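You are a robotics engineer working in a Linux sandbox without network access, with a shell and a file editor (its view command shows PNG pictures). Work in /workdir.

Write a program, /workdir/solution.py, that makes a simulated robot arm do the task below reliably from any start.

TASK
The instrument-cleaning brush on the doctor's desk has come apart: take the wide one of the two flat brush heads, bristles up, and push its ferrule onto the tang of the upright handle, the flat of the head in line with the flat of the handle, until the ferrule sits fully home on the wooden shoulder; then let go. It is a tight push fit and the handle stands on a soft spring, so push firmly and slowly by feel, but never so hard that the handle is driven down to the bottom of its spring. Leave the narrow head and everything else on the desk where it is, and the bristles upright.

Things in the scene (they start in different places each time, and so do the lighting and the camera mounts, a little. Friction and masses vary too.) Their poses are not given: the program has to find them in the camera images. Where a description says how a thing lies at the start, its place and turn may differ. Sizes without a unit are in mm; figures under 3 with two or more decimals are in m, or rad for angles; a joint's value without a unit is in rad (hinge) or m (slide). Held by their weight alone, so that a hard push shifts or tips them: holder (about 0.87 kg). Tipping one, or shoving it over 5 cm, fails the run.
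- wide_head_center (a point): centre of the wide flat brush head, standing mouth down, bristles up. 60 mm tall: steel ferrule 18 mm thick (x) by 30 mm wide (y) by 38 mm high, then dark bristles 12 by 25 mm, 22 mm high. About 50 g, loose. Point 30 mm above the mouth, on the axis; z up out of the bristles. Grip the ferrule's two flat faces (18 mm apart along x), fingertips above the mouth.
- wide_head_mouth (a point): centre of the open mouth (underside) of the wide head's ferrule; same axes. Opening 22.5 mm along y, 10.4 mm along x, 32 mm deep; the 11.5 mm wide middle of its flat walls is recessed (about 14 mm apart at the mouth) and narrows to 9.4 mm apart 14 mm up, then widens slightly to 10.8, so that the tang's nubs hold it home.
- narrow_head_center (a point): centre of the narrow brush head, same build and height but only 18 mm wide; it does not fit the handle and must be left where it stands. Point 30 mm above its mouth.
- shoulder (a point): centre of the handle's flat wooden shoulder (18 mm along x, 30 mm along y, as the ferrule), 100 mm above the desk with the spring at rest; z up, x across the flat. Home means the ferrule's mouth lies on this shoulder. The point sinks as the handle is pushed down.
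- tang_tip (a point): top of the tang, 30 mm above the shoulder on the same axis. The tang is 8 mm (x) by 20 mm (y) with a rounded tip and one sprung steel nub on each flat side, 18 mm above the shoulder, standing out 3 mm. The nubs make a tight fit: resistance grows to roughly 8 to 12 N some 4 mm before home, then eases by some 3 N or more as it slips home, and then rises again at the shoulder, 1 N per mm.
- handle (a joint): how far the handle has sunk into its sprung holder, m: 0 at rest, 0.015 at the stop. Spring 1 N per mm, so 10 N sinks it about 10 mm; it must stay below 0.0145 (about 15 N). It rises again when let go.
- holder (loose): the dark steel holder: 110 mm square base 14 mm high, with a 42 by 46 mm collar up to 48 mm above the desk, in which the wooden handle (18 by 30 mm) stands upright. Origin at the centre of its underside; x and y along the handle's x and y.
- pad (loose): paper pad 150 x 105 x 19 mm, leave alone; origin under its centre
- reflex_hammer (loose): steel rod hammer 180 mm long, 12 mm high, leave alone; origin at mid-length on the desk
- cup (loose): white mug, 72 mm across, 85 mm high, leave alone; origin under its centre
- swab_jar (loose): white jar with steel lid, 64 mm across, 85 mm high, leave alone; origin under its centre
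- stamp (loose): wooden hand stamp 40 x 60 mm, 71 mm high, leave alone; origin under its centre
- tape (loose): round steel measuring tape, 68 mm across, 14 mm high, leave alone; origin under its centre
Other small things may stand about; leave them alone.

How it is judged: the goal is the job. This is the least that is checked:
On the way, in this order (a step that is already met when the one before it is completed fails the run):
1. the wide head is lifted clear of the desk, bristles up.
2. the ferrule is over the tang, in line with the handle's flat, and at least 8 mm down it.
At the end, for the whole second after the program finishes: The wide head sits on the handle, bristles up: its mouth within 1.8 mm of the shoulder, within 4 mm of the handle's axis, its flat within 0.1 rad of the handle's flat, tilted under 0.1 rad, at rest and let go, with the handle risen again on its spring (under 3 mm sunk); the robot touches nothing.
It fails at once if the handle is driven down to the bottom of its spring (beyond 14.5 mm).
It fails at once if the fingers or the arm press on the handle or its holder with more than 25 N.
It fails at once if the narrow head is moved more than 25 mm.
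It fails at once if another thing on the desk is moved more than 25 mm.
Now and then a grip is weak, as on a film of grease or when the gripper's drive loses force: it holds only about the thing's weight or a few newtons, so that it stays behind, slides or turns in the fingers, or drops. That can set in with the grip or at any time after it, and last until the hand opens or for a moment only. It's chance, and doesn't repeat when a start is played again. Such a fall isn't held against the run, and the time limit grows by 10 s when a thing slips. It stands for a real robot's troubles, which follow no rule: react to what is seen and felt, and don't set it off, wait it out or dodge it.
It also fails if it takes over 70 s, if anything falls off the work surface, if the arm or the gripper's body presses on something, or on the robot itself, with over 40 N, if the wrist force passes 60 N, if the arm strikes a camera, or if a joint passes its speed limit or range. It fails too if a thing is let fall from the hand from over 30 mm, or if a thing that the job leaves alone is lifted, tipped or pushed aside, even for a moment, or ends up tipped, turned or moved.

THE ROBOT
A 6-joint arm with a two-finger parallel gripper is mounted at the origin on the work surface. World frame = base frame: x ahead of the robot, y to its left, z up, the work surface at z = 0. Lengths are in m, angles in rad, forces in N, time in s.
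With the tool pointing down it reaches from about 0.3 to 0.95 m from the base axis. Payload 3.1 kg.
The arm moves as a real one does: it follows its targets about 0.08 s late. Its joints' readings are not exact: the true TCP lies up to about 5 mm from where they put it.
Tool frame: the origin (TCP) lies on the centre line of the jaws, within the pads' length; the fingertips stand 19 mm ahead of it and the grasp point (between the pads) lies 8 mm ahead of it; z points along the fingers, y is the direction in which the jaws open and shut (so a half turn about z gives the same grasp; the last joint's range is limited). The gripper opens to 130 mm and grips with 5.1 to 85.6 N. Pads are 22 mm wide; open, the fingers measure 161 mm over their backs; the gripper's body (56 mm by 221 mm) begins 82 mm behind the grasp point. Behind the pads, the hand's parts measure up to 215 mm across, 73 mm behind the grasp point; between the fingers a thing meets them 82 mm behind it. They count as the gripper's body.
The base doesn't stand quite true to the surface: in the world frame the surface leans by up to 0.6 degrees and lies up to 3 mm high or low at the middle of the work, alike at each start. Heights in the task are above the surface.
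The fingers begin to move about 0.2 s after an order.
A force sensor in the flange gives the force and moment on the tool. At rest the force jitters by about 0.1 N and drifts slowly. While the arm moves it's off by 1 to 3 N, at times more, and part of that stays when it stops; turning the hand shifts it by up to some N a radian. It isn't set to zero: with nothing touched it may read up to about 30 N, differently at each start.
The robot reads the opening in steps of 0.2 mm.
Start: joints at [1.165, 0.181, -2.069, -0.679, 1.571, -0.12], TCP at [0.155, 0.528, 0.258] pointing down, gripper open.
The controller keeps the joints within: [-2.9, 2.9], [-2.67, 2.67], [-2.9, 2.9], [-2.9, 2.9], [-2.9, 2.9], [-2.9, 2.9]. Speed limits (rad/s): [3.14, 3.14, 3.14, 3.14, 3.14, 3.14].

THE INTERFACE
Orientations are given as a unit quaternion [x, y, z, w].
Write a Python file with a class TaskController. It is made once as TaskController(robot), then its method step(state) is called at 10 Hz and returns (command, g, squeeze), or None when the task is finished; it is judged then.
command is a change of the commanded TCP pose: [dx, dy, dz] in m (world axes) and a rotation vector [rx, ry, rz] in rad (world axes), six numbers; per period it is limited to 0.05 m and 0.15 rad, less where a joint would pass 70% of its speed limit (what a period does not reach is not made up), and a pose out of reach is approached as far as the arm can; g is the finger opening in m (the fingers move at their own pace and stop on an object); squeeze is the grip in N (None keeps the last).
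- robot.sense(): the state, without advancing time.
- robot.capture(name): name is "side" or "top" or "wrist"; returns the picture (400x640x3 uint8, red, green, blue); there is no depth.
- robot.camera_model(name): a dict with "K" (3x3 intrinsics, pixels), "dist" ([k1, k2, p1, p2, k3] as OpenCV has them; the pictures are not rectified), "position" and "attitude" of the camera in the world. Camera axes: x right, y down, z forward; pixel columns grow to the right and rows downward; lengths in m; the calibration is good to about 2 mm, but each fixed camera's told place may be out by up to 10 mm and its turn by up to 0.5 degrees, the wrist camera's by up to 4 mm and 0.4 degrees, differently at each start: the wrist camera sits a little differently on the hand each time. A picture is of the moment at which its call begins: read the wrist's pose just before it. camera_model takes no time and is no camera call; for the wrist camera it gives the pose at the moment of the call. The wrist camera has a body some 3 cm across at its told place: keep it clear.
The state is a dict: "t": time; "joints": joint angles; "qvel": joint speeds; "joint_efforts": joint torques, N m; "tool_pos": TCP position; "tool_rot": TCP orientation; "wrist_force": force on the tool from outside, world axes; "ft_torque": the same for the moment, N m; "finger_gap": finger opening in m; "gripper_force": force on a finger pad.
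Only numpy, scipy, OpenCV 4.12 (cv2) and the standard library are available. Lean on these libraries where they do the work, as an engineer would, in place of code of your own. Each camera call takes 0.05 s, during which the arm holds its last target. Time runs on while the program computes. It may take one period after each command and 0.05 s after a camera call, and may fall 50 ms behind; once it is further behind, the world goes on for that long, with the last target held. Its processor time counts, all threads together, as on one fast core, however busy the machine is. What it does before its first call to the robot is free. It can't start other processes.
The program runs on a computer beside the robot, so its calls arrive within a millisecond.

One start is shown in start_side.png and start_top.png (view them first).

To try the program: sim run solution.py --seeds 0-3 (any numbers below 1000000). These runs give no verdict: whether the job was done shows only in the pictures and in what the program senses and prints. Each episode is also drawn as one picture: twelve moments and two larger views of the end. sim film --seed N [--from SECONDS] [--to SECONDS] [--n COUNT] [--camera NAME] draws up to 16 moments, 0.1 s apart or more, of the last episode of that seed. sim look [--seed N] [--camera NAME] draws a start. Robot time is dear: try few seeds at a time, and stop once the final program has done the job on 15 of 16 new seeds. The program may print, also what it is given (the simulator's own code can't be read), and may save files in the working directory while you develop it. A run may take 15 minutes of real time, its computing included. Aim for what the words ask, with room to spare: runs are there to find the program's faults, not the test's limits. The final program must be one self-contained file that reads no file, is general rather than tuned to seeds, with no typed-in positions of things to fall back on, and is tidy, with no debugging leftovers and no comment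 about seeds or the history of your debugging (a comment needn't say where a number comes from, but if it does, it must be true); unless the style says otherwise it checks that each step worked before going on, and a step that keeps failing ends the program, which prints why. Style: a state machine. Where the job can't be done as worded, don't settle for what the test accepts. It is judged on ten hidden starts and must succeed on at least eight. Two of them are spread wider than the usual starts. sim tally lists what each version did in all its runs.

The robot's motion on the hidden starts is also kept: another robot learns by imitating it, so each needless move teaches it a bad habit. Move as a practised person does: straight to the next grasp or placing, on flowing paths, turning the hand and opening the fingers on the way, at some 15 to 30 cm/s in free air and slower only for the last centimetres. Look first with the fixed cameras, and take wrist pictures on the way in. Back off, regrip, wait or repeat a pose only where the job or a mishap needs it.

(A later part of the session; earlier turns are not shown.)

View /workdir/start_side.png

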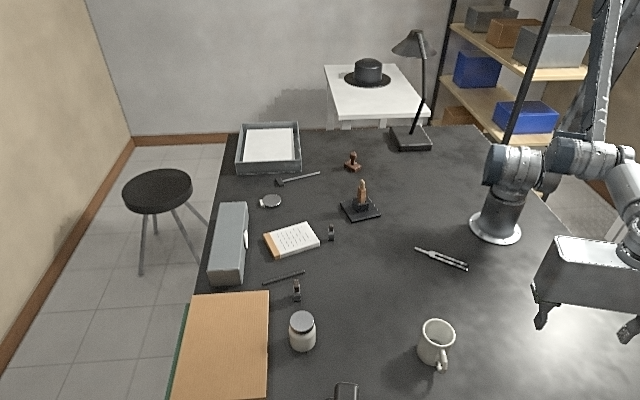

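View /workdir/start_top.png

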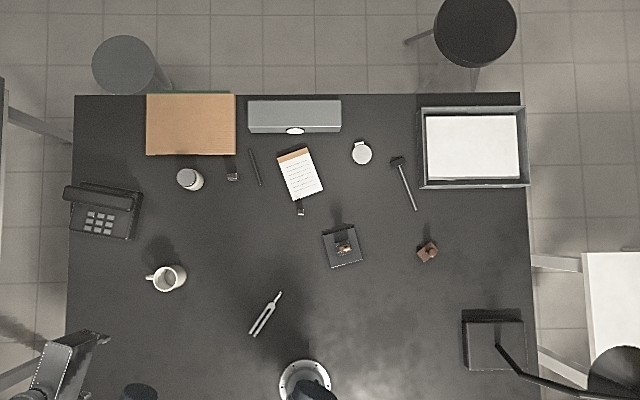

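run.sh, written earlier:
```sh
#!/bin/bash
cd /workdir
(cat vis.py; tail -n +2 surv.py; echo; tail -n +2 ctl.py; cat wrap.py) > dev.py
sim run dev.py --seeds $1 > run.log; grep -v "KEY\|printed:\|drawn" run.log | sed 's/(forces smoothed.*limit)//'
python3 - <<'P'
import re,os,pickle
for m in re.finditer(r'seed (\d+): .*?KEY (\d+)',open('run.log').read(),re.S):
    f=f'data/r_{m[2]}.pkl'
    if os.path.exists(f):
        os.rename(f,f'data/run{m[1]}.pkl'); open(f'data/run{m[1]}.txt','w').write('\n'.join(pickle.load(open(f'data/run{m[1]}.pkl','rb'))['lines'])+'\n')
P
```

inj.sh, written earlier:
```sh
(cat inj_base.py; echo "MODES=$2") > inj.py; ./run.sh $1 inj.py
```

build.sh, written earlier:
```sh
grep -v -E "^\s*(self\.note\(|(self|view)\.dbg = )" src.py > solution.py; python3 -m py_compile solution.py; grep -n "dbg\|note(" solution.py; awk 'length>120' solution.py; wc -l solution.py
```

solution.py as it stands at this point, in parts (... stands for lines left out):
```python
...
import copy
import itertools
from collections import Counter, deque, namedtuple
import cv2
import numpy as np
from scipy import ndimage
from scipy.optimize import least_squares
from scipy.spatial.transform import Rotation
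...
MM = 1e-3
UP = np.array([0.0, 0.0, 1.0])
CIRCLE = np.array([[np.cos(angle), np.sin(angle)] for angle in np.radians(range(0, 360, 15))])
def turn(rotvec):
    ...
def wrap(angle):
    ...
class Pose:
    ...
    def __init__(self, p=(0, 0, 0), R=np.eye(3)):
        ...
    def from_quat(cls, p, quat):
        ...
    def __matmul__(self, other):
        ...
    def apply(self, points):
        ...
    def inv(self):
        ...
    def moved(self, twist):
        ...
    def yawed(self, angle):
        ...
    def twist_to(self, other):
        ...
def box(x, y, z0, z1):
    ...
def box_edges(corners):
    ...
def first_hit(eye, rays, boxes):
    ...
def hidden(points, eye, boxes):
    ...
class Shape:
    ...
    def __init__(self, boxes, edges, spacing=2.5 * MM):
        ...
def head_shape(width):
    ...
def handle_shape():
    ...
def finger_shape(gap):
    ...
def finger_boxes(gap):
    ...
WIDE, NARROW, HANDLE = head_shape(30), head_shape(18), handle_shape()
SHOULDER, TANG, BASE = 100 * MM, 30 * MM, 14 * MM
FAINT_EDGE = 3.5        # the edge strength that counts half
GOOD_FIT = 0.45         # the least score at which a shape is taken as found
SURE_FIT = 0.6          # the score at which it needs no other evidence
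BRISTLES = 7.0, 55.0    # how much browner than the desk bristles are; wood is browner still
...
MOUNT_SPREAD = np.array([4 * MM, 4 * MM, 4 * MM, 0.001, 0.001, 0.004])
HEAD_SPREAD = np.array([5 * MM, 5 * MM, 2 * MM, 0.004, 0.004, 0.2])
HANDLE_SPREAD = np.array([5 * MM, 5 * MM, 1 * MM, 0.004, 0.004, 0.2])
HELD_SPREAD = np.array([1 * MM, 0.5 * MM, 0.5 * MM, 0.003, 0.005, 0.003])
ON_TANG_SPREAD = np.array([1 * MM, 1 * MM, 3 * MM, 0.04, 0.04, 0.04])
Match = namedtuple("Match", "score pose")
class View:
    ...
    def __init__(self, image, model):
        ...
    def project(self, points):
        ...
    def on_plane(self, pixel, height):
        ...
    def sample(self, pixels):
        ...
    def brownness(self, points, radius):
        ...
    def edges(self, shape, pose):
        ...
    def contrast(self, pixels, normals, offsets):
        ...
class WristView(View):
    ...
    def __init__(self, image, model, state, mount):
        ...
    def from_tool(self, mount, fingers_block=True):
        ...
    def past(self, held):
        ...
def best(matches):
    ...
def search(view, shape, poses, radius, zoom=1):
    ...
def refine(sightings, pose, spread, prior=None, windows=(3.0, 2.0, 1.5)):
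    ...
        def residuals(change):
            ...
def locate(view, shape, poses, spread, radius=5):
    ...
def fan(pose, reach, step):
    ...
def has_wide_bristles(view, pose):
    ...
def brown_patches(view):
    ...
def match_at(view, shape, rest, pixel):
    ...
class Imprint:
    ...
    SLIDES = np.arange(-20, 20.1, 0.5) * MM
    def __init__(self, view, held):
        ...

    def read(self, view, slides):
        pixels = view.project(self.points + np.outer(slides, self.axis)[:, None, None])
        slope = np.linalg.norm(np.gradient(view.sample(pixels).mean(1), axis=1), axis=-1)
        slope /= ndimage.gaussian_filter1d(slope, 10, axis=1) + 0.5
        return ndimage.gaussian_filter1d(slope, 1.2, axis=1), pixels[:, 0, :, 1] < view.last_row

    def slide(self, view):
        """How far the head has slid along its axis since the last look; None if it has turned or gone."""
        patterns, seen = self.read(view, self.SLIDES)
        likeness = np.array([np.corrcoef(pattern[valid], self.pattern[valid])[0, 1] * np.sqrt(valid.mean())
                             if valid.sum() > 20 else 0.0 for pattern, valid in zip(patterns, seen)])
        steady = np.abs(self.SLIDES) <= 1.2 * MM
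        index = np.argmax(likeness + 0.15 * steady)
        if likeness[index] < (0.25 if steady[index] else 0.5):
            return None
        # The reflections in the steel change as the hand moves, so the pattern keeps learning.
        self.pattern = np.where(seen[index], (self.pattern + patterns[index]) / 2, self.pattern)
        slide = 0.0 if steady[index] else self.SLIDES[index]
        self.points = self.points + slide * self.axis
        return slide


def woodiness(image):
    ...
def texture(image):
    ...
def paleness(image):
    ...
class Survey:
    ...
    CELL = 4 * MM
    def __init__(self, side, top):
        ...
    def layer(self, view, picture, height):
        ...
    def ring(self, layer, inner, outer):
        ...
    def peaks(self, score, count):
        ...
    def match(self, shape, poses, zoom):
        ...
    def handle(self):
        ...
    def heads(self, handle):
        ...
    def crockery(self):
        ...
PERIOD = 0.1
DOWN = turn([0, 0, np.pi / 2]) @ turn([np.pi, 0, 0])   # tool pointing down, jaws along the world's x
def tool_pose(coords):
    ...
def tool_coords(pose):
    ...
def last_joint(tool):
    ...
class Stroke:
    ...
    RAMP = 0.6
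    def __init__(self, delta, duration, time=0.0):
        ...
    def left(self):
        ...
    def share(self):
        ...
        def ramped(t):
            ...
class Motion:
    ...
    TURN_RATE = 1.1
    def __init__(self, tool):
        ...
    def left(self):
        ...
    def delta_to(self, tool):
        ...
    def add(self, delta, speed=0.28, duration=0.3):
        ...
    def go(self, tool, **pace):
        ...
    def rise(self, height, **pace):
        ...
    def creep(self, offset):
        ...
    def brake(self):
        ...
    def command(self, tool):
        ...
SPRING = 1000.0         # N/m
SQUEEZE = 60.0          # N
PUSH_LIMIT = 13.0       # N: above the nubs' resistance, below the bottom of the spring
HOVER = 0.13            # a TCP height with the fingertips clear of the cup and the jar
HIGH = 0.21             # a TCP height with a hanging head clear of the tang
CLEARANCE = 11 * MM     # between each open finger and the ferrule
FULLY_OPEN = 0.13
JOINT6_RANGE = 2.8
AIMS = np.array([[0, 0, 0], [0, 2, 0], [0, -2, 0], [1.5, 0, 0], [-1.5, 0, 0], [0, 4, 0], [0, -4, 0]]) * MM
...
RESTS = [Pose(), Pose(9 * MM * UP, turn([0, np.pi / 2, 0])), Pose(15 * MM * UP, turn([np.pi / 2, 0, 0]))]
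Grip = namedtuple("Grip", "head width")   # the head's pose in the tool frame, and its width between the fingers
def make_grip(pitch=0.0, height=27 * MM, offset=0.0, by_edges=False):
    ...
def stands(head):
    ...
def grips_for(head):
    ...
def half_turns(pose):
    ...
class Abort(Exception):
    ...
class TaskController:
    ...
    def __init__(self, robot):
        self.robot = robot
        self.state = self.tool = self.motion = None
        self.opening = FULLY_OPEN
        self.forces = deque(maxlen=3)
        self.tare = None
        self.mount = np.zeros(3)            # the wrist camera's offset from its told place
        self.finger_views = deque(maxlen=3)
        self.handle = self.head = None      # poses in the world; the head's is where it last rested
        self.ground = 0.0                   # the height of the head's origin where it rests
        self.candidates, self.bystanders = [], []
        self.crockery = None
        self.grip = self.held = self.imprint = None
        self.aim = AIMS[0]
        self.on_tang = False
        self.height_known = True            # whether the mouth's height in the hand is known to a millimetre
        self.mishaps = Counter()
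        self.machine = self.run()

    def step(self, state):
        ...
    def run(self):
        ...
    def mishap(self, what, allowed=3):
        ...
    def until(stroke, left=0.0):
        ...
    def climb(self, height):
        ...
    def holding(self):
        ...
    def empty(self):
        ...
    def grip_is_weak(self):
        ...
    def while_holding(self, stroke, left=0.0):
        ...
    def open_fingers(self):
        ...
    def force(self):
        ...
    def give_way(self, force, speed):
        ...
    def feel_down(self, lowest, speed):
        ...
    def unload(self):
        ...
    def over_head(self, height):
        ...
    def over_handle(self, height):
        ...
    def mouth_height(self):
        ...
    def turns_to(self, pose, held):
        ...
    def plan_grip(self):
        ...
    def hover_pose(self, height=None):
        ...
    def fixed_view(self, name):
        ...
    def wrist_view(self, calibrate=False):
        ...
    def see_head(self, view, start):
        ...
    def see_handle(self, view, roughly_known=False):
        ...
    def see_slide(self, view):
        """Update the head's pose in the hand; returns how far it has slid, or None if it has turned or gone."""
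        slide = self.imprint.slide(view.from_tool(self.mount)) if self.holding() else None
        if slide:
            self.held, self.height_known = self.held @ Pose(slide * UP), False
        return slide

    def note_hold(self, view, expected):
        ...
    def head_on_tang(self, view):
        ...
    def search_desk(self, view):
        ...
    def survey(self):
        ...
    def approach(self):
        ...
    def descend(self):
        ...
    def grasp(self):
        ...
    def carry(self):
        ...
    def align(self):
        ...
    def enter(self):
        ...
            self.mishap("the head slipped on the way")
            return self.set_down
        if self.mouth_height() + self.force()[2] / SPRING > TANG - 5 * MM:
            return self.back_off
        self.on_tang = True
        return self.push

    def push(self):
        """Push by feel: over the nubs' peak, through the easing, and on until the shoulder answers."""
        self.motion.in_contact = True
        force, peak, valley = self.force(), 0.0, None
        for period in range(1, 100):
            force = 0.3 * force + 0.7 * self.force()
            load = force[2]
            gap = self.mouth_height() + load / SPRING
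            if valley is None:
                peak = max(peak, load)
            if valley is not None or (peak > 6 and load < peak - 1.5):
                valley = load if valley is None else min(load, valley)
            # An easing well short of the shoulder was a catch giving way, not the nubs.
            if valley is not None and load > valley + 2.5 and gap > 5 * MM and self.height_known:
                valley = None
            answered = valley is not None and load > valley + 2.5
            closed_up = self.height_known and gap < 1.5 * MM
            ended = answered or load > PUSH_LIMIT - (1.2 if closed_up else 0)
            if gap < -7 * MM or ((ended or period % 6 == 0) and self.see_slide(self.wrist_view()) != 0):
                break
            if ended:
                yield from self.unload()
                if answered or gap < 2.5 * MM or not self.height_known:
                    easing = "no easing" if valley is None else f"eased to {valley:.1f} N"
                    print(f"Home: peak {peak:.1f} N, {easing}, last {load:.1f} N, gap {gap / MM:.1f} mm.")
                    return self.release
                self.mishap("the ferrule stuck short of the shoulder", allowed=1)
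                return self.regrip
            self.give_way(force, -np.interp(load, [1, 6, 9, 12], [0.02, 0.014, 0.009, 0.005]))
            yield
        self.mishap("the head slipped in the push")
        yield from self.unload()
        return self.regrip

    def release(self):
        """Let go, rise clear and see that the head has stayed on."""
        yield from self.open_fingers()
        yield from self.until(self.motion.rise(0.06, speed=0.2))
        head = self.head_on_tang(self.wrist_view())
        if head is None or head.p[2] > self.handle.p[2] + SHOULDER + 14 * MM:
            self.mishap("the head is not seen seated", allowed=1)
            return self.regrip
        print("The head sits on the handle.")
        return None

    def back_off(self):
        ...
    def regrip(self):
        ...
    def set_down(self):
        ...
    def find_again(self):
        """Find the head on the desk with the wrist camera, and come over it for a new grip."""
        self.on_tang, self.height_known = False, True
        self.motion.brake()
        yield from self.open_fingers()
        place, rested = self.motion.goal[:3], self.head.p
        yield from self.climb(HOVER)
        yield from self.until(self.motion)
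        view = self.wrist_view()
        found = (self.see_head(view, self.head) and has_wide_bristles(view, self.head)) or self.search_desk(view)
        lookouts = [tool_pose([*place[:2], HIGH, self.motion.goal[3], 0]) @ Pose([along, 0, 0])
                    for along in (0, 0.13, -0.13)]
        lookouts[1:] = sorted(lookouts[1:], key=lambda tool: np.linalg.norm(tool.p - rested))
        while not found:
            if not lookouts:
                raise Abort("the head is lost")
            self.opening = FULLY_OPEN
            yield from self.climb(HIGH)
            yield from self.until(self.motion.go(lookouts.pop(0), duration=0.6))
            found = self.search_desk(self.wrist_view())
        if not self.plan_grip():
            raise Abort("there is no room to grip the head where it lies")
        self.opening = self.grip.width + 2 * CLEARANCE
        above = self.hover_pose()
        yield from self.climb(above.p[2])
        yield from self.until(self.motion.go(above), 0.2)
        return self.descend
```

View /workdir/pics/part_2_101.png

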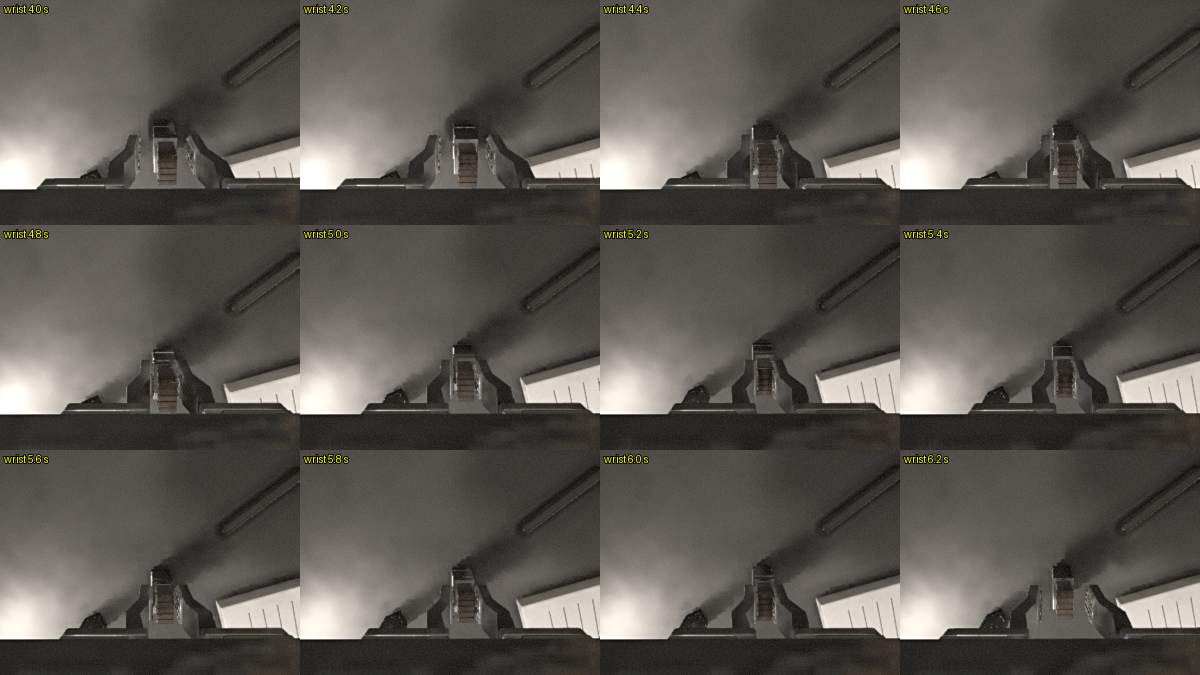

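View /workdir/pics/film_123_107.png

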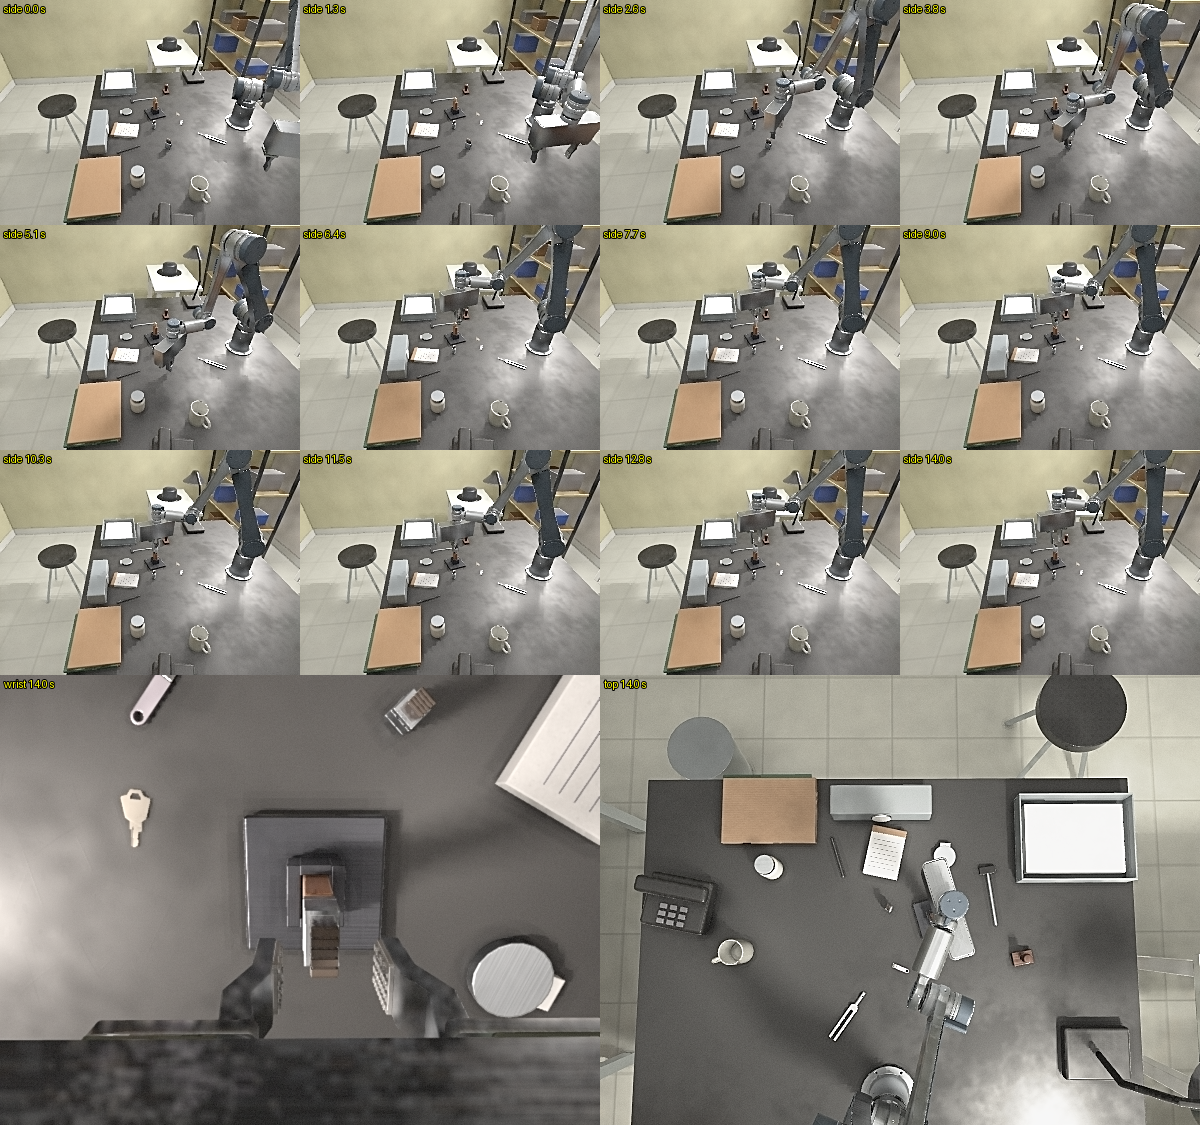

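```bash
cd /workdir && cat run.sh wrap.py summ.py; ./run.sh 107 ; grep -E "push|enter|ontang|handle|held0|mount|head " data/run107.txt
```

```text
#!/bin/bash
cd /workdir
cat src.py wrap.py $2 > dev.py
sim run dev.py --seeds $1 > run.log; grep -v "KEY\|printed:\|drawn" run.log | sed 's/(forces smoothed.*limit)//'
python3 - <<'P'
import re,os,pickle
for m in re.finditer(r'seed (\d+): .*?KEY (\d+)',open('run.log').read(),re.S):
    f=f'data/r_{m[2]}.pkl'
    if os.path.exists(f):
        os.rename(f,f'data/run{m[1]}.pkl'); open(f'data/run{m[1]}.txt','w').write('\n'.join(pickle.load(open(f'data/run{m[1]}.pkl','rb'))['lines'])+'\n')
P

# ---- dev wrapper
import pickle, time
np.set_printoptions(suppress=True,precision=4,linewidth=200)
class Rec:
    def __init__(s,r): s.r=r; s.pics=[]; s.key=None
    def sense(s): return s.r.sense()
    def camera_model(s,n): return s.r.camera_model(n)
    def capture(s,n):
        st,m=s.r.sense(),s.r.camera_model(n); im=s.r.capture(n); s.pics.append((st,m,im,n))
        if n=='top' and not s.key: s.key='%08d'%int(abs(m['position'][0])*1e8); print('KEY',s.key)
        return im
def fmt(x):
    if isinstance(x,(list,tuple)): return '('+' '.join(map(fmt,x))+')'
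    if isinstance(x,(float,np.floating)): return '%.4f'%x
    return str(x)
Base=TaskController
class TaskController(Base):
    def __init__(s,r):
        s.rec=Rec(r); s.lines=[]; s.trace=[]; Base.__init__(s,s.rec)
    def note(s,*a): s.lines.append('%.2f [%d] '%(s.state['t'],len(s.rec.pics)-1)+' '.join(map(fmt,a)))
    def step(s,st):
        t=time.process_time()
        try: out=Base.step(s,st)
        except Exception:
            import traceback; traceback.print_exc(); s.lines.append(traceback.format_exc()); out=None
        s.trace.append((st,out,time.process_time()-t))
        if s.mishaps and len(s.lines)!=getattr(s,'nl',0):
            s.nl=len(s.lines); open(f'/workdir/data/l_{s.rec.key}.txt','w').write('\n'.join(s.lines))
            if len(s.rec.pics)!=getattr(s,'npc',0):
                s.npc=len(s.rec.pics); pickle.dump(dict(pics=s.rec.pics,trace=s.trace,lines=s.lines),open(f'/workdir/data/r_{s.rec.key}.pkl','wb'))
        if out is None or st['t']>68:
            pickle.dump(dict(pics=s.rec.pics,trace=s.trace,lines=s.lines),open(f'/workdir/data/r_{s.rec.key}.pkl','wb')); return None
        return out
import sys,re,numpy as np
def rng(a):
    for p in a.split(','):
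        x=p.split('-'); yield from range(int(x[0]),int(x[-1])+1)
for s in rng(sys.argv[1]):
    t=open(f'data/run{s}.txt').read(); L=t.splitlines()
    print('==',s,' '.join(l.split()[0]+':'+l.split()[-1] for l in L if 'STATE' in l))
    P=np.array([[float(x) for x in re.findall(r'-?\d+\.\d*',l.split('push')[1])] for l in L if '] push' in l])
    E=np.array([[float(x) for x in re.findall(r'-?\d+\.\d*',l.split('enter')[1])] for l in L if '] enter' in l])
    if len(E): print('   enter maxF',np.abs(E[:,3:]).max(0).round(1),'off',np.abs(E[:,:2]).max(0).round(1))
    if len(P): print('   push side %.1f'%np.hypot(P[:,3],P[:,4]).max(),'end',P[-1,:7].round(1),'Fz',' '.join('%.0f'%f for f in P[:,5]))
    print('   slide',' '.join('%s(%.2f/%.2f)'%(m[0] if m[0]=='None' else '%g'%(float(m[0])*1e3),float(m[1]),float(m[2])) for m in re.findall(r'slide (\S+) \((\S+) \S+ (\S+)',t)))
    for l in L:
        if any(k in l for k in ('ontang','rest','held0','False','Trace','Error','File','desk')): print('  ',l)
    print('   handle',' '.join(m for m in re.findall(r'\] handle (\d\.\d\d)',t)),' head',' '.join(m for m in re.findall(r'\] head (\d\.\d\d)',t)))
seed 107: ran (14.56 s, 0.31 s of it while the program computed)
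  peaks : {'wrist_N': 12.02, 'joint_speed': 0.42}
    Home: peak 12.3 N, eased to 9.0 N, last 12.3 N, gap 0.2 mm.
    The head sits on the handle.
1 run
0.00 [2] mount [-1.2373 -1.4177 -1.0463] 0.8687
2.81 [4] head 0.7665 [485.2569 164.1581   0.1949] 0.7949 True [23. 24. 24. 24. 23.] [477.2143 150.4552 133.562 ] 0.0405
3.36 [5] head 0.7236 [485.0042 163.8611   0.439 ] 0.8093 True [26. 27. 26. 27. 25.] [485.6645 165.2811 123.2619] 0.0400
3.61 [6] mount [-1.2991 -1.3184 -0.9227] 0.9032
3.61 [6] head 0.7651 [485.3571 164.2432   0.6226] 0.8215 True [22. 22. 20. 22. 23.] [486.9163 165.5281  93.4867] 0.0400
4.06 [7] head 0.6827 [485.7918 164.3072   0.0798] 0.7915 True [25. 27. 35. 27.] [486.0589 163.5611  38.4233] 0.0400
4.61 [8] held0 [-1.1864  0.0323 36.0223] [-1.0268 -0.     36.0423]
6.41 [10] handle 0.7965 [ 517.1078 -138.3863   99.9383] 0.2938
6.86 [11] handle 0.7799 [ 517.003  -138.5772   99.8686] 0.2963
7.21 [12] handle 0.7588 [ 517.0563 -138.6655   99.8744] 0.2968
7.21 [12] STATE enter
7.21 [12] enter [ 0.0475  0.6656 39.6197] [ 0.2207 -0.2186 -0.0105]
7.36 [12] enter [-0.23   -0.5366 37.8449] [-0.0159 -0.052   0.395 ]
7.46 [12] enter [-0.3228 -0.3164 35.6159] [-0.3686 -0.7697 -0.5995]
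7.56 [12] enter [-0.2798 -0.2001 33.5511] [-0.356  -0.4146 -0.183 ]
7.66 [12] enter [-0.2323 -0.1414 31.5251] [ 0.0918  0.2428 -0.0422]
7.76 [12] enter [-0.2042 -0.1171 29.5194] [ 0.3031 -0.2395  0.3928]
7.86 [12] enter [-0.1826 -0.1043 27.5212] [ 0.4312 -0.4167  0.3235]
7.96 [12] enter [-0.1815 -0.0933 25.5139] [ 0.1623  0.0428 -0.2017]
8.06 [12] enter [-0.1765 -0.0891 23.5158] [-0.0754 -0.3842  0.2546]
8.16 [12] enter [-0.1751 -0.0874 21.5152] [-0.1864 -0.312   0.0826]
8.26 [13] STATE push
8.26 [13] push [ 0.0093  0.014  19.5786] [-0.3492 -0.146   0.3535] 19.9321 0.0178 59.9544
8.41 [13] push [ 0.6839  0.9169 17.512 ] [-0.3946 -0.4376  0.3339] 17.8459 0.0178 59.9542
8.51 [13] push [ 0.7192  0.946  15.6867] [-0.4291 -0.4099  0.803 ] 16.4897 0.0178 59.9542
8.61 [13] push [ 0.7441  0.83   13.806 ] [-0.5919  0.013   1.4054] 15.2114 0.0178 59.9542
8.71 [13] push [ 0.7639  0.699  11.9212] [-0.2703 -0.1234  2.9484] 14.8696 0.0178 59.9543
8.81 [13] push [ 0.7763  0.5931 10.1084] [-0.3372  0.031   3.8023] 13.9107 0.0178 59.9544
8.96 [14] push [0.7764 0.5039 8.3579] [-0.5077  0.2571  4.4621] 12.8199 0.0178 59.9542
9.06 [14] push [0.7444 0.4566 6.8161] [-0.2798  0.227   5.4335] 12.2496 0.0178 59.9538
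9.16 [14] push [0.7693 0.4212 5.3061] [-0.2214  0.4492  5.7204] 11.0265 0.0178 59.9542
9.26 [14] push [0.8309 0.3582 3.9482] [-0.4434  0.4532  6.7426] 10.6908 0.0178 59.9543
9.36 [14] push [0.8487 0.2731 2.6617] [-0.5722  0.8153  7.6648] 10.3265 0.0178 59.9543
9.46 [14] push [0.8445 0.195  1.5076] [-0.6842  0.5198  7.8717] 9.3793 0.0178 59.9545
9.61 [15] push [0.9402 0.1326 0.4911] [-0.8132  0.4551  8.6992] 9.1903 0.0178 59.9549
9.71 [15] push [ 0.8955  0.0432 -0.4479] [-0.8833  0.5311  8.5399] 8.0920 0.0178 59.9540
9.81 [15] push [ 0.9638 -0.0107 -1.2972] [-1.2232  0.8133  9.4393] 8.1421 0.0178 59.9545
9.91 [15] push [ 0.9161 -0.0777 -2.1611] [-1.3869  0.4736  9.4045] 7.2434 0.0178 59.9545
10.01 [15] push [ 0.9717 -0.128  -2.8639] [-1.4074  0.6163 10.2194] 7.3555 0.0178 59.9543
10.11 [15] push [ 0.9827 -0.1462 -3.555 ] [-1.4794  0.895  10.9396] 7.3845 0.0178 59.9542
10.26 [16] push [ 0.9828 -0.1902 -4.1808] [-1.3669  0.9468 11.3604] 7.1797 0.0178 59.9541
10.36 [16] push [ 0.8696 -0.2529 -4.7546] [-0.9962  0.4146 10.687 ] 5.9324 0.0178 59.9540
10.46 [16] push [ 0.9059 -0.3151 -5.2693] [-1.1438  0.8059 11.2156] 5.9463 0.0178 59.9545
10.56 [16] push [ 0.9354 -0.3269 -5.8235] [-1.0606  0.782  11.6901] 5.8666 0.0178 59.9546
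10.66 [16] push [ 0.9552 -0.3349 -6.3164] [-1.2701  0.9169 12.2993] 5.9829 0.0178 59.9543
10.76 [16] push [ 0.899  -0.3562 -6.8128] [-0.9113  0.8816 11.9355] 5.1227 0.0178 59.9533
10.91 [17] push [ 0.5912 -0.1311 -7.8687] [ 0.225  -0.6557  9.2087] 1.3400 0.0178 59.9545
11.01 [17] push [ 0.6231 -0.1829 -8.453 ] [ 0.2561 -0.4636  8.9804] 0.5275 0.0178 59.9546
11.11 [17] push [ 0.6453 -0.1948 -9.2884] [ 0.0048 -0.315   9.6743] 0.3859 0.0178 59.9546
11.21 [17] push [  0.6638  -0.2134 -10.0911] [-0.5088 -0.219   9.9588] -0.1323 0.0178 59.9546
11.31 [17] push [  0.675   -0.2279 -10.8364] [-0.8989  0.2101 10.601 ] -0.2354 0.0178 59.9546
11.41 [17] push [  0.6922  -0.2416 -11.5136] [-0.8555  0.4273 11.3604] -0.1532 0.0178 59.9550
11.56 [18] push [  0.7042  -0.2548 -12.1204] [-1.3401  0.6095 12.345 ] 0.2246 0.0178 59.9547
13.21 [20] ontang 0.6538 [ -0.8598   1.6742 105.7442] [-0.0053  0.0075  0.0036] True True [29. 26. 18. 18. 17.]
```

```bash
cd /workdir && ls -t pics | head -3; python3 -c "
import cv2,glob,numpy as np
fs=sorted(glob.glob('pics/film_*_107.png'));print(fs)
ims=[cv2.resize(cv2.imread(f)[790:1000,230:400],None,fx=4,fy=4,interpolation=cv2.INTER_CUBIC) for f in fs]
cv2.imwrite('cmp.png',np.hstack(ims))"; grep -H ontang data/run*.txt | awk '{print $1,$4,$5,$6,$7,$8,$9}' | tail -40
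```

View /workdir/cmp.png

```text
film_124_107.png
film_123_109.png
film_123_108.png
['pics/film_123_107.png', 'pics/film_124_107.png']
data/run1.txt:12.12 0.7805 [ -0.2173 0.9349 102.6815] [-0.0072
data/run107.txt:13.21 0.6538 [ -0.8598 1.6742 105.7442] [-0.0053
data/run11.txt:12.07 0.6843 [ -2.4437 0.5125 103.0529] [-0.0005
data/run12.txt:16.79 0.7666 [ -0.1096 0.3984 103.1029] [-0.0088
data/run13.txt:11.08 0.7457 [ -0.2304 0.2967 108.8733] [
data/run13.txt:15.63 0.7836 [ -1.1426 0.7548 103.0424] [
data/run14.txt:14.09 0.7379 [ -0.7044 0.9939 106.1119] [-0.0127
data/run15.txt:21.13 0.6210 [ 0.1124 -1.2165 105.7155] [-0.0015
data/run15.txt:25.68 0.8029 [ -0.1951 -1.1532 109.1516] [-0.0126
data/run17.txt:20.89 0.7920 [ -4.2661 0.3191 102.5453] [-0.0014
data/run18.txt:7.54 0.6752 [ 0.5889 -1.0376 121.906 ]
data/run18.txt:7.89 0.7356 [ -0.617 -0.1182 118.6 ]
data/run18.txt:13.14 0.8135 [ -0.4697 0.2668 106.5844] [-0.0118
data/run19.txt:7.28 0.6488 [ 1.0227 -0.2753 117.7897] [
data/run19.txt:7.63 0.7168 [ -0.0678 -1.7467 119.5669] [-0.1882
data/run19.txt:13.53 0.7097 [ -1.0616 -0.9029 102.297 ]
data/run2.txt:22.75 0.7403 [ -1.974 0.1972 100.3804] [-0.0054
data/run20.txt:22.68 0.6972 [ -0.4055 3.1315 103.6268] [0.0007
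data/run3.txt:17.30 0.8168 [ -0.1392 1.106 101.073 ]
data/run32.txt:11.82 0.7016 [-0.2229 -0.7223 99.261 ] [
data/run36.txt:12.94 0.8059 [ -0.3271 0.0267 103.349 ]
data/run4.txt:25.46 0.7219 [ -0.0487 0.43 100.4113] [-0.0165
data/run4.txt:25.61 0.7259 [ 0.0761 0.3355 100.2386] [-0.0123
data/run46.txt:12.79 0.7992 [ 0.2537 1.4517 99.7295] [0.0138
data/run7.txt:9.62 0.6804 [ -0.4972 1.2639 107.913 ]
data/run7.txt:14.62 0.6799 [ -0.7158 0.4107 102.9692] [-0.012
data/run8.txt:13.10 0.8391 [ -0.3492 0.3181 103.7935] [-0.0114
data/run9.txt:13.21 0.7630 [ -0.0556 1.3341 105.591 ]
```

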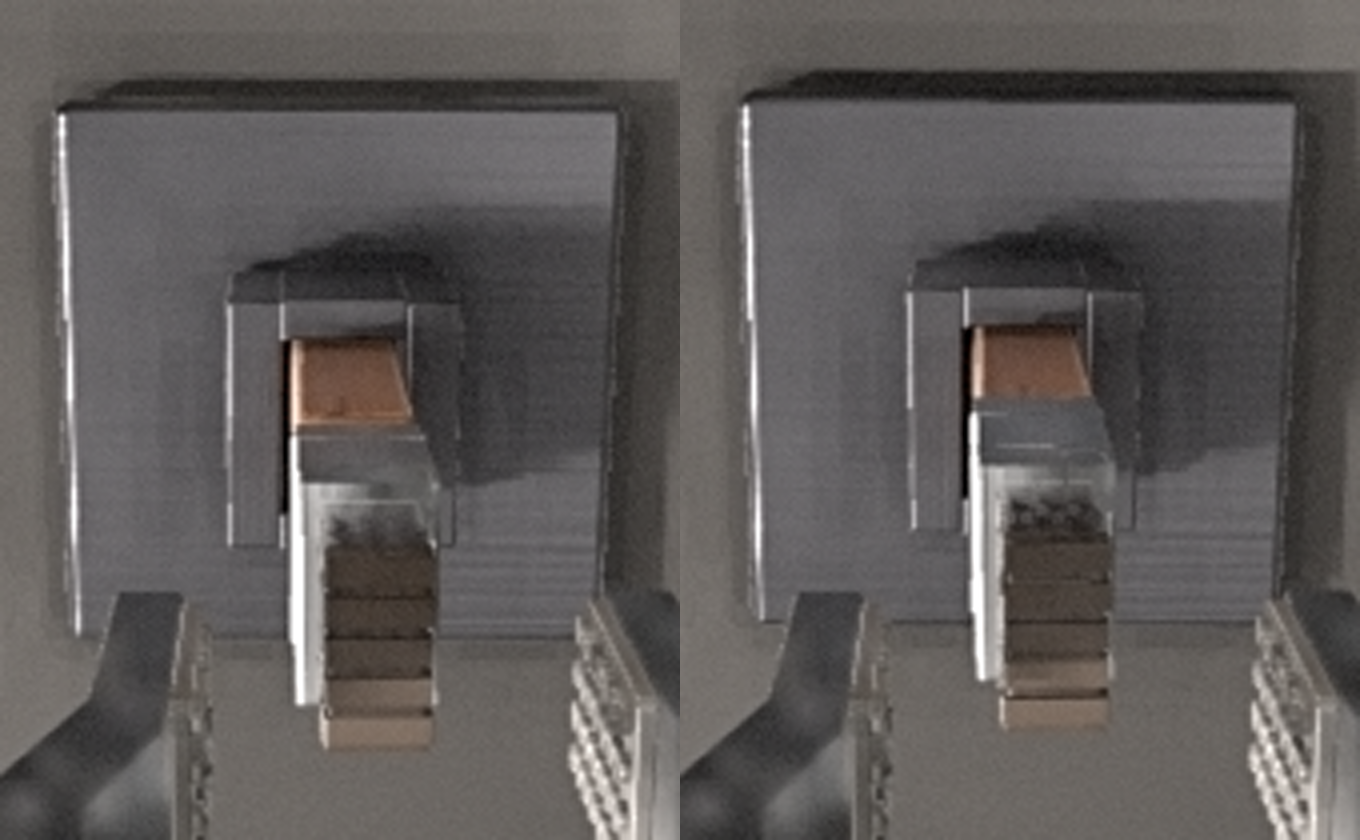

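```bash
cd /workdir && python3 summ.py 107,1,2,3,7,8,9,11,12,13,14,17,18,19,20,32,36,46 | grep -E "==|push side|slide" | cut -c1-260; cat inj.py inj.sh
```

```text
== 107 0.00:survey 0.00:approach 3.06:descend 4.06:grasp 4.61:carry 6.41:align 7.21:enter 8.26:push 12.21:release
   push side 1.7 end [  0.7  -0.3 -12.1  -1.3   0.6  12.3   0.2] Fz 0 0 1 1 3 4 4 5 6 7 8 8 9 9 9 9 10 11 11 11 11 12 12 12 9 9 10 10 11 11 12
   slide 0(0.91/0.45) 0(0.59/0.32) 0(0.83/0.46) 0(0.93/0.50) 0(0.97/0.53) 0(0.97/0.53) 0(0.98/0.55) 0(0.98/0.53) 0(0.99/0.53) 0(0.90/0.59) 0(0.96/0.63)
== 1 0.00:survey 0.00:approach 2.67:descend 3.67:grasp 4.22:carry 6.22:align 7.02:enter 8.02:push 11.12:release
   push side 1.7 end [  0.5  -0.3 -10.7  -0.4   1.1  10.   -0.8] Fz 1 1 0 2 2 3 4 5 6 6 7 8 9 9 9 10 11 11 11 11 8 7 8 9 10
   slide 0(1.00/0.36) 0(0.77/0.43) 0(0.90/0.43) 0(0.96/0.47) 0(0.99/0.47) 0(1.00/0.45) 0(1.00/0.45) 0(0.99/0.47) 0(1.00/0.47)
== 2 0.00:survey 0.00:approach 2.51:descend 3.51:grasp 4.06:carry 5.66:align 5.66:set_down 5.91:find_again 9.10:descend 11.40:grasp 11.95:carry 16.55:align 17.40:enter 18.45:push 21.75:release
   push side 3.6 end [-1.7  0.4 -9.5 -0.5  0.2 10.4  0.9] Fz 2 1 2 2 3 3 5 5 6 6 7 8 9 8 9 9 10 11 11 9 8 8 9 10 10
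   slide 0(0.93/0.46) None(0.93/0.46) 0(0.91/0.38) 0(0.82/0.39) 0(0.93/0.64) 0(0.93/0.38) 0(0.76/0.57) 0(0.93/0.58) 0(0.97/0.57) 0(0.97/0.46) 0(0.97/0.51) 0(0.98/0.47)
== 3 0.00:survey 0.00:approach 2.72:descend 3.72:grasp 4.27:carry 4.87:align 4.87:set_down 5.62:find_again 7.60:descend 8.60:grasp 9.15:carry 11.25:align 12.05:enter 13.10:push 16.30:release
   push side 1.8 end [  0.8   0.6 -11.2  -0.5   0.5  10.6  -0.5] Fz 0 0 1 1 2 3 4 5 6 6 6 7 8 9 9 9 11 10 11 9 8 8 9 9 11
   slide -3(0.37/0.81) None(0.37/0.81) 0(0.98/0.45) 0(0.61/0.45) 0(0.84/0.56) 0(0.92/0.63) 0(0.96/0.64) 0(0.98/0.68) 0(0.99/0.70) 0(0.99/0.70) 0(0.94/0.72) 0(0.98/0.71)
== 7 0.00:survey 0.00:approach 2.17:descend 3.17:grasp 3.73:carry 5.72:align 6.53:enter 7.58:push 9.32:regrip 10.18:grasp 11.03:push 13.62:release
   push side 5.1 end [  0.3   0.3 -10.9  -1.7   0.6  10.3  -0.6] Fz 0 0 0 1 3 3 4 4 5 6 7 7 2 1 0 0 0 0 1 2 4 5 6 8 8 9 9 9 10 10 11 8 8 8 9 10 10
   slide 0(0.96/0.36) 0(0.67/0.35) 0(0.83/0.40) 0(0.93/0.46) 0(0.97/0.41) 0(0.97/0.41) 0(0.98/0.47) 0(0.97/0.52) 0(0.95/0.51) 0(0.94/0.45) 0(0.97/0.46)
== 8 0.00:survey 0.00:approach 3.25:descend 4.25:grasp 4.80:carry 6.90:align 7.70:enter 8.70:push 12.10:release
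   push side 3.1 end [  0.1  -0.7 -10.1  -1.5   2.2  10.3   0.2] Fz 1 1 1 2 3 4 5 6 6 7 8 8 8 8 9 9 9 10 10 11 7 8 9 9 10 10
   slide 0(0.89/0.43) 0(0.80/0.48) 0(0.85/0.46) 0(0.95/0.53) 0(0.99/0.55) 0(0.98/0.55) 0(0.99/0.55) 0(0.98/0.56) 0(0.99/0.55)
== 9 0.00:survey 0.00:approach 2.91:descend 3.91:grasp 4.46:carry 6.86:align 7.66:enter 8.71:push 12.21:release
   push side 1.6 end [  0.4  -1.  -11.5  -0.7   1.5  10.7  -0.8] Fz 0 0 0 1 3 3 4 5 6 7 7 8 8 9 9 9 10 10 10 11 11 11 10 8 9 10 10 11
   slide 0(0.89/0.47) 0(0.73/0.35) 0(0.90/0.39) 0(0.97/0.33) 0(0.99/0.33) 0(0.99/0.32) 0(0.99/0.31) 0(0.91/0.30) 0(0.93/0.36) 0(0.98/0.33)
== 11 0.00:survey 0.00:approach 2.92:descend 3.92:grasp 4.47:carry 6.07:align 6.87:enter 7.87:push 11.07:release
   push side 3.3 end [-1.4 -0.2 -9.1 -1.5  1.1  9.9  0.8] Fz 1 2 3 3 3 4 4 5 6 7 7 8 8 9 9 10 10 11 11 8 7 8 9 9 10
   slide 0(0.98/0.53) 0(0.55/0.47) 0(0.83/0.57) 0(0.91/0.64) 0(0.96/0.64) 0(0.95/0.70) 0(0.97/0.70) 0(0.93/0.66) 0(0.98/0.70)
== 12 0.00:survey 0.00:approach 2.69:descend 3.69:grasp 4.24:carry 4.69:set_down 5.74:find_again 6.79:descend 7.79:grasp 8.34:carry 10.44:align 11.24:enter 12.29:push 15.79:release
   push side 2.1 end [  0.9  -0.7 -12.7  -2.1  -0.2  11.2  -1.4] Fz -0 0 1 1 2 3 4 5 6 6 7 7 8 8 9 9 10 10 11 11 12 10 8 9 10 10 11 11
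   slide None(0.16/0.28) 0(0.98/0.52) 0(0.78/0.52) 0(0.86/0.40) 0(0.96/0.39) 0(0.99/0.36) 0(0.99/0.36) 0(0.99/0.37) 0(1.00/0.37) 0(0.99/0.35) 0(1.00/0.35)
== 13 0.00:survey 0.00:approach 2.88:descend 3.88:grasp 4.43:carry 6.73:align 7.53:enter 8.58:push 10.78:regrip 11.63:grasp 12.48:push 14.63:release
   push side 4.0 end [-0.1 -0.1 -7.8 -0.4 -0.3  9.4  1.6] Fz -0 0 0 1 2 3 4 4 5 6 7 8 8 7 7 7 7 7 1 0 2 4 6 7 8 8 8 8 9 7 7 7 8 9
   slide 0(0.71/0.40) 0(0.60/0.33) 0(0.89/0.46) 0(0.93/0.47) 0(0.96/0.47) 0(0.98/0.50) 0(0.98/0.53) 7.5(0.14/0.87) 0(0.98/0.54) 0(0.99/0.50) 0(0.97/0.52)
== 14 0.00:survey 0.00:approach 2.89:descend 3.89:grasp 4.44:carry 6.54:align 7.34:enter 8.09:back_off 8.49:align 9.29:enter 10.34:push 13.09:release
   push side 1.4 end [ 0.3 -0.8 -8.3 -1.2  0.8  8.8  0.5] Fz -0 0 1 2 2 3 4 5 5 6 7 8 8 9 9 9 8 6 7 8 9
   slide 0(0.94/0.48) 0(0.73/0.63) 0(0.81/0.63) 0(0.95/0.70) 0(0.99/0.71) 0(0.99/0.72) 0(0.99/0.70) 0(0.99/0.69) 0(0.99/0.71) 0(1.00/0.71) 0(0.94/0.68) 0(0.99/0.68)
== 17 0.00:survey 0.00:approach 3.42:descend 4.42:grasp 4.97:carry 6.38:align 6.38:set_down 6.62:find_again 8.69:descend 11.39:grasp 11.94:carry 15.04:align 15.89:enter 16.94:push 19.89:release
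   push side 3.5 end [-2.1  0.4 -7.9 -0.2 -0.1  9.9  2. ] Fz 3 3 3 3 3 4 5 6 6 7 7 8 9 9 10 10 10 7 7 8 9 9 10
   slide 0(0.97/0.34) None(0.97/0.34) 0(1.00/0.34) 0(0.99/0.36) 0(0.99/0.39) 0(1.00/0.36) 0(0.75/0.38) 0(0.97/0.36) 0(0.98/0.33) 0(0.93/0.36) 0(0.97/0.36)
== 18 0.00:survey 0.00:approach 2.99:descend 3.99:grasp 4.54:carry 6.34:align 7.14:enter 7.29:set_down 7.54:regrip 8.84:grasp 9.89:push 12.14:release
   push side 2.4 end [ 0.1 -0.5 -5.6 -1.6  0.4  8.6  3. ] Fz -0 0 1 2 3 4 5 6 6 7 7 7 8 7 5 6 7 9
   slide 0(0.97/0.49) 0(0.94/0.43) 0(0.96/0.46) -18.5(0.05/0.51) None(0.05/0.51) 0(0.74/0.48) 0(0.95/0.50) 0(0.98/0.47)
== 19 0.00:survey 0.00:approach 2.78:descend 3.78:grasp 4.33:carry 6.23:align 7.03:set_down 7.28:regrip 8.48:grasp 9.53:push 12.53:release
   push side 3.0 end [ 0.1 -1.8 -4.3 -1.2  0.2 10.4  6.1] Fz 0 0 1 3 4 4 6 6 7 8 8 9 9 9 10 10 11 11 11 11 7 8 9 10
   slide 0(0.93/0.37) 0(0.53/0.39) 0(0.82/0.64) None(-0.05/0.24) 0(0.82/0.45) 0(0.91/0.52) 0(0.94/0.54) 0(0.89/0.48)
== 20 0.00:survey 0.00:approach 3.17:descend 4.17:grasp 4.72:carry 6.12:align 6.12:set_down 6.38:find_again 9.48:descend 12.18:grasp 12.73:carry 15.63:align 16.48:enter 17.53:push 21.68:release
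   push side 2.7 end [  0.2   1.5 -13.4   2.2   1.5  13.1  -0.3] Fz -0 0 0 0 1 3 4 4 5 6 7 8 8 8 9 9 10 10 11 11 12 11 10 11 11 11 12 12 13 13 13 13 13
   slide 0(0.99/0.49) None(0.99/0.49) 0(0.97/0.47) 0(0.97/0.47) 0(0.64/0.47) 0(0.78/0.43) 0(0.95/0.44) 0(0.98/0.47) 0(0.97/0.56) 0(0.97/0.52) 0(0.89/0.53) 0(0.96/0.50) 0(0.96/0.47)
== 32 0.00:survey 0.00:approach 3.27:descend 4.28:grasp 4.83:carry 6.12:align 6.92:enter 7.97:push 10.82:release
   push side 1.9 end [  0.4  -0.4 -13.3  -1.3   0.3   9.4  -3.8] Fz -0 0 1 1 1 1 2 3 4 4 5 6 6 7 8 8 9 9 7 7 7 9 9
   slide 0(0.79/0.45) 0(0.73/0.26) 0(0.89/0.40) 0(0.94/0.52) 0(0.99/0.48) 0(0.65/0.74) 0(0.79/0.80) 0(0.91/0.86) 0(0.86/0.81)
== 36 0.00:survey 0.00:approach 3.14:descend 4.14:grasp 4.69:carry 6.79:align 7.59:enter 8.64:push 11.94:release
   push side 2.1 end [  0.6  -0.8 -11.1  -2.1   0.5  10.9  -0.2] Fz 1 1 1 1 2 3 4 5 6 6 7 7 7 7 8 9 9 10 11 8 8 8 10 10 11
   slide 0(0.99/0.55) 0(0.48/0.30) 0(0.86/0.43) 0(0.96/0.47) 0(0.98/0.44) 0(0.98/0.43) 0(0.99/0.44) 0(0.99/0.44) 0(0.91/0.52) 0(0.97/0.51)
== 46 0.00:survey 0.00:approach 2.79:descend 3.79:grasp 4.34:carry 6.74:align 7.54:enter 8.59:push 11.79:release
   push side 1.7 end [  1.1   0.3 -12.3  -1.5   0.5  10.7  -1.6] Fz 0 1 1 1 2 3 4 4 5 6 6 7 8 7 8 9 10 10 10 7 7 8 9 10 11
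   slide 0(0.99/0.48) 0(0.86/0.49) 0(0.92/0.52) 0(0.91/0.49) 0(0.97/0.50) 0(0.99/0.50) 0(0.99/0.52) 0(0.99/0.54) 0(1.00/0.52) 0(1.00/0.52)

Logged=TaskController
class TaskController(Logged):
    def __init__(s,r): Logged.__init__(s,r); s.cur=None; s.t0={}; s.done=False; s.fake=False; s.z0=None
    def note(s,*a):
        Logged.note(s,*a)
        if a[0]=='STATE': s.cur=a[1]; s.t0.setdefault(a[1],s.state['t'])
    def step(s,st):
        if s.fake: st=dict(st,finger_gap=.0178)
        mode,arg=MODES[int(s.rec.key)%len(MODES)] if s.rec.key else (None,0)
        if mode=='miss' and s.cur=='carry' and not s.done: s.aim=np.array(arg)*1e-3; s.done=True; print('INJ',mode,arg)
        out=Logged.step(s,st)
        if out is None or s.done: return out
        c,g,q=out; t=st['t']
        if mode=='behind':
            if s.cur=='grasp' and st['finger_gap']<.019 or s.cur in('carry','set_down'):
                s.z0=s.z0 or st['tool_pos'][2]; s.fake=st['tool_pos'][2]-s.z0<.015; g=.020
                if st['tool_pos'][2]-s.z0>.03 or s.cur=='set_down' and st['tool_pos'][2]-s.z0<.002: s.done=True; s.fake=False; print('INJ',mode)
        if mode in('carry','align','push','enter') and mode in s.t0 and t>=s.t0[mode]+arg:
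            g=.0195; s.fake=mode=='push' or t<s.t0[mode]+arg+.35
            if t>s.t0[mode]+arg+(.7 if mode=='push' else .35) or out[1]>0: s.done=True; s.fake=False; print('INJ',mode,arg); g=out[1]
        if mode=='soft' and s.cur in('enter','push'): q=5.1
        if mode=='soft' and s.cur in('regrip','release'): s.done=True; print('INJ soft')
        return c,g,q
MODES=[('align',0.3)]
(cat inj_base.py; echo "MODES=$2") > inj.py; ./run.sh $1 inj.py
```

```bash
cd /workdir && python3 - <<'P'
s=open('src.py').read()
a=s.index("    def push(self):"); b=s.index("    def release(self):")
s=s[:a]+'''    def push(self):
        """Push by feel: over the nubs' peak, through the easing, and on until the shoulder answers."""
        self.motion.in_contact = True
        stuck = "the nubs have not given way"
        limit = PUSH_LIMIT + 0.4 * self.mishaps[stuck]
        force, peak, valley, weak = self.force(), 0.0, None, False
        for period in range(1, 100):
            force = 0.3 * force + 0.7 * self.force()
            load = force[2]
            gap = self.mouth_height() + load / SPRING
            self.note('push', self.handle.inv().apply((self.tool @ self.held).p) * 1e3 - [0, 0, 100], self.handle.R.T @ force, gap * 1e3, self.state["finger_gap"], self.state["gripper_force"])
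            weak |= self.grip_is_weak()
            if valley is not None:
                valley = min(load, valley)
            elif peak > 6 and load < peak - 1.5:
                valley, self.eased = load, True
            else:
                peak = max(peak, load)
            answered = valley is not None and load > valley + 2.5
            # The nubs ease by a few newtons, at the shoulder. Any other easing may be a slip, so the push goes on.
            if answered and (weak or valley < 0.45 * peak or (self.height_known and abs(gap) > 3 * MM)):
                answered, peak, valley, weak, self.height_known = False, load, None, False, False
            ended = answered or load > limit
            if gap < -7 * MM or ((ended or period % 6 == 0) and self.see_slide(self.wrist_view()) != 0):
                break
            if ended:
                yield from self.unload()
                if not self.eased:
                    self.mishap(stuck, allowed=1)
                    return self.regrip
                easing = "eased earlier" if valley is None else f"eased to {valley:.1f} N"
                print(f"Home: peak {peak:.1f} N, {easing}, last {load:.1f} N, gap {gap / MM:.1f} mm.")
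                return self.release
            self.give_way(force, -np.interp(load, [1, 6, 9, 12, 13], [0.02, 0.014, 0.009, 0.005, 0.003]))
            yield
        self.mishap("the head slipped in the push")
        yield from self.unload()
        return self.regrip

'''+s[b:]
s=s.replace('''        self.on_tang = False
        self.height_known = True  ''','''        self.on_tang = False
        self.eased = False                  # whether the push has been felt to ease
        self.height_known = True  ''')
s=s.replace("self.on_tang, self.height_known = False, True\n","self.on_tang, self.eased, self.height_known = False, False, True\n")
s=s.replace('''    def slide(self, view):
        """How far the head has slid along its axis since the last look; None if it has turned or gone."""
''','''    def slide(self, view, trust):
        """How far the head has slid along its axis since the last look; None if it has turned or gone.

        A slide is believed only if it matches better, by the amount trust, than no slide does.
        """
''').replace("likeness + 0.15 * steady","likeness + trust * steady")
s=s.replace('''        slide = self.imprint.slide(view.from_tool(self.mount)) if self.holding() else None
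''','''        trust = 0.0 if self.on_tang else 0.15   # in the air, the reflections change more between looks
        slide = self.imprint.slide(view.from_tool(self.mount), trust) if self.holding() else None
''')
open('src.py','w').write(s)
P
sh build.sh; grep -n "eased" solution.py
```

```text
1157 solution.py
676:        self.eased = False                  # whether the push has been felt to ease
1058:                valley, self.eased = load, True
1070:                if not self.eased:
1073:                easing = "eased earlier" if valley is None else f"eased to {valley:.1f} N"
1133:        self.on_tang, self.eased, self.height_known = False, False, True
```

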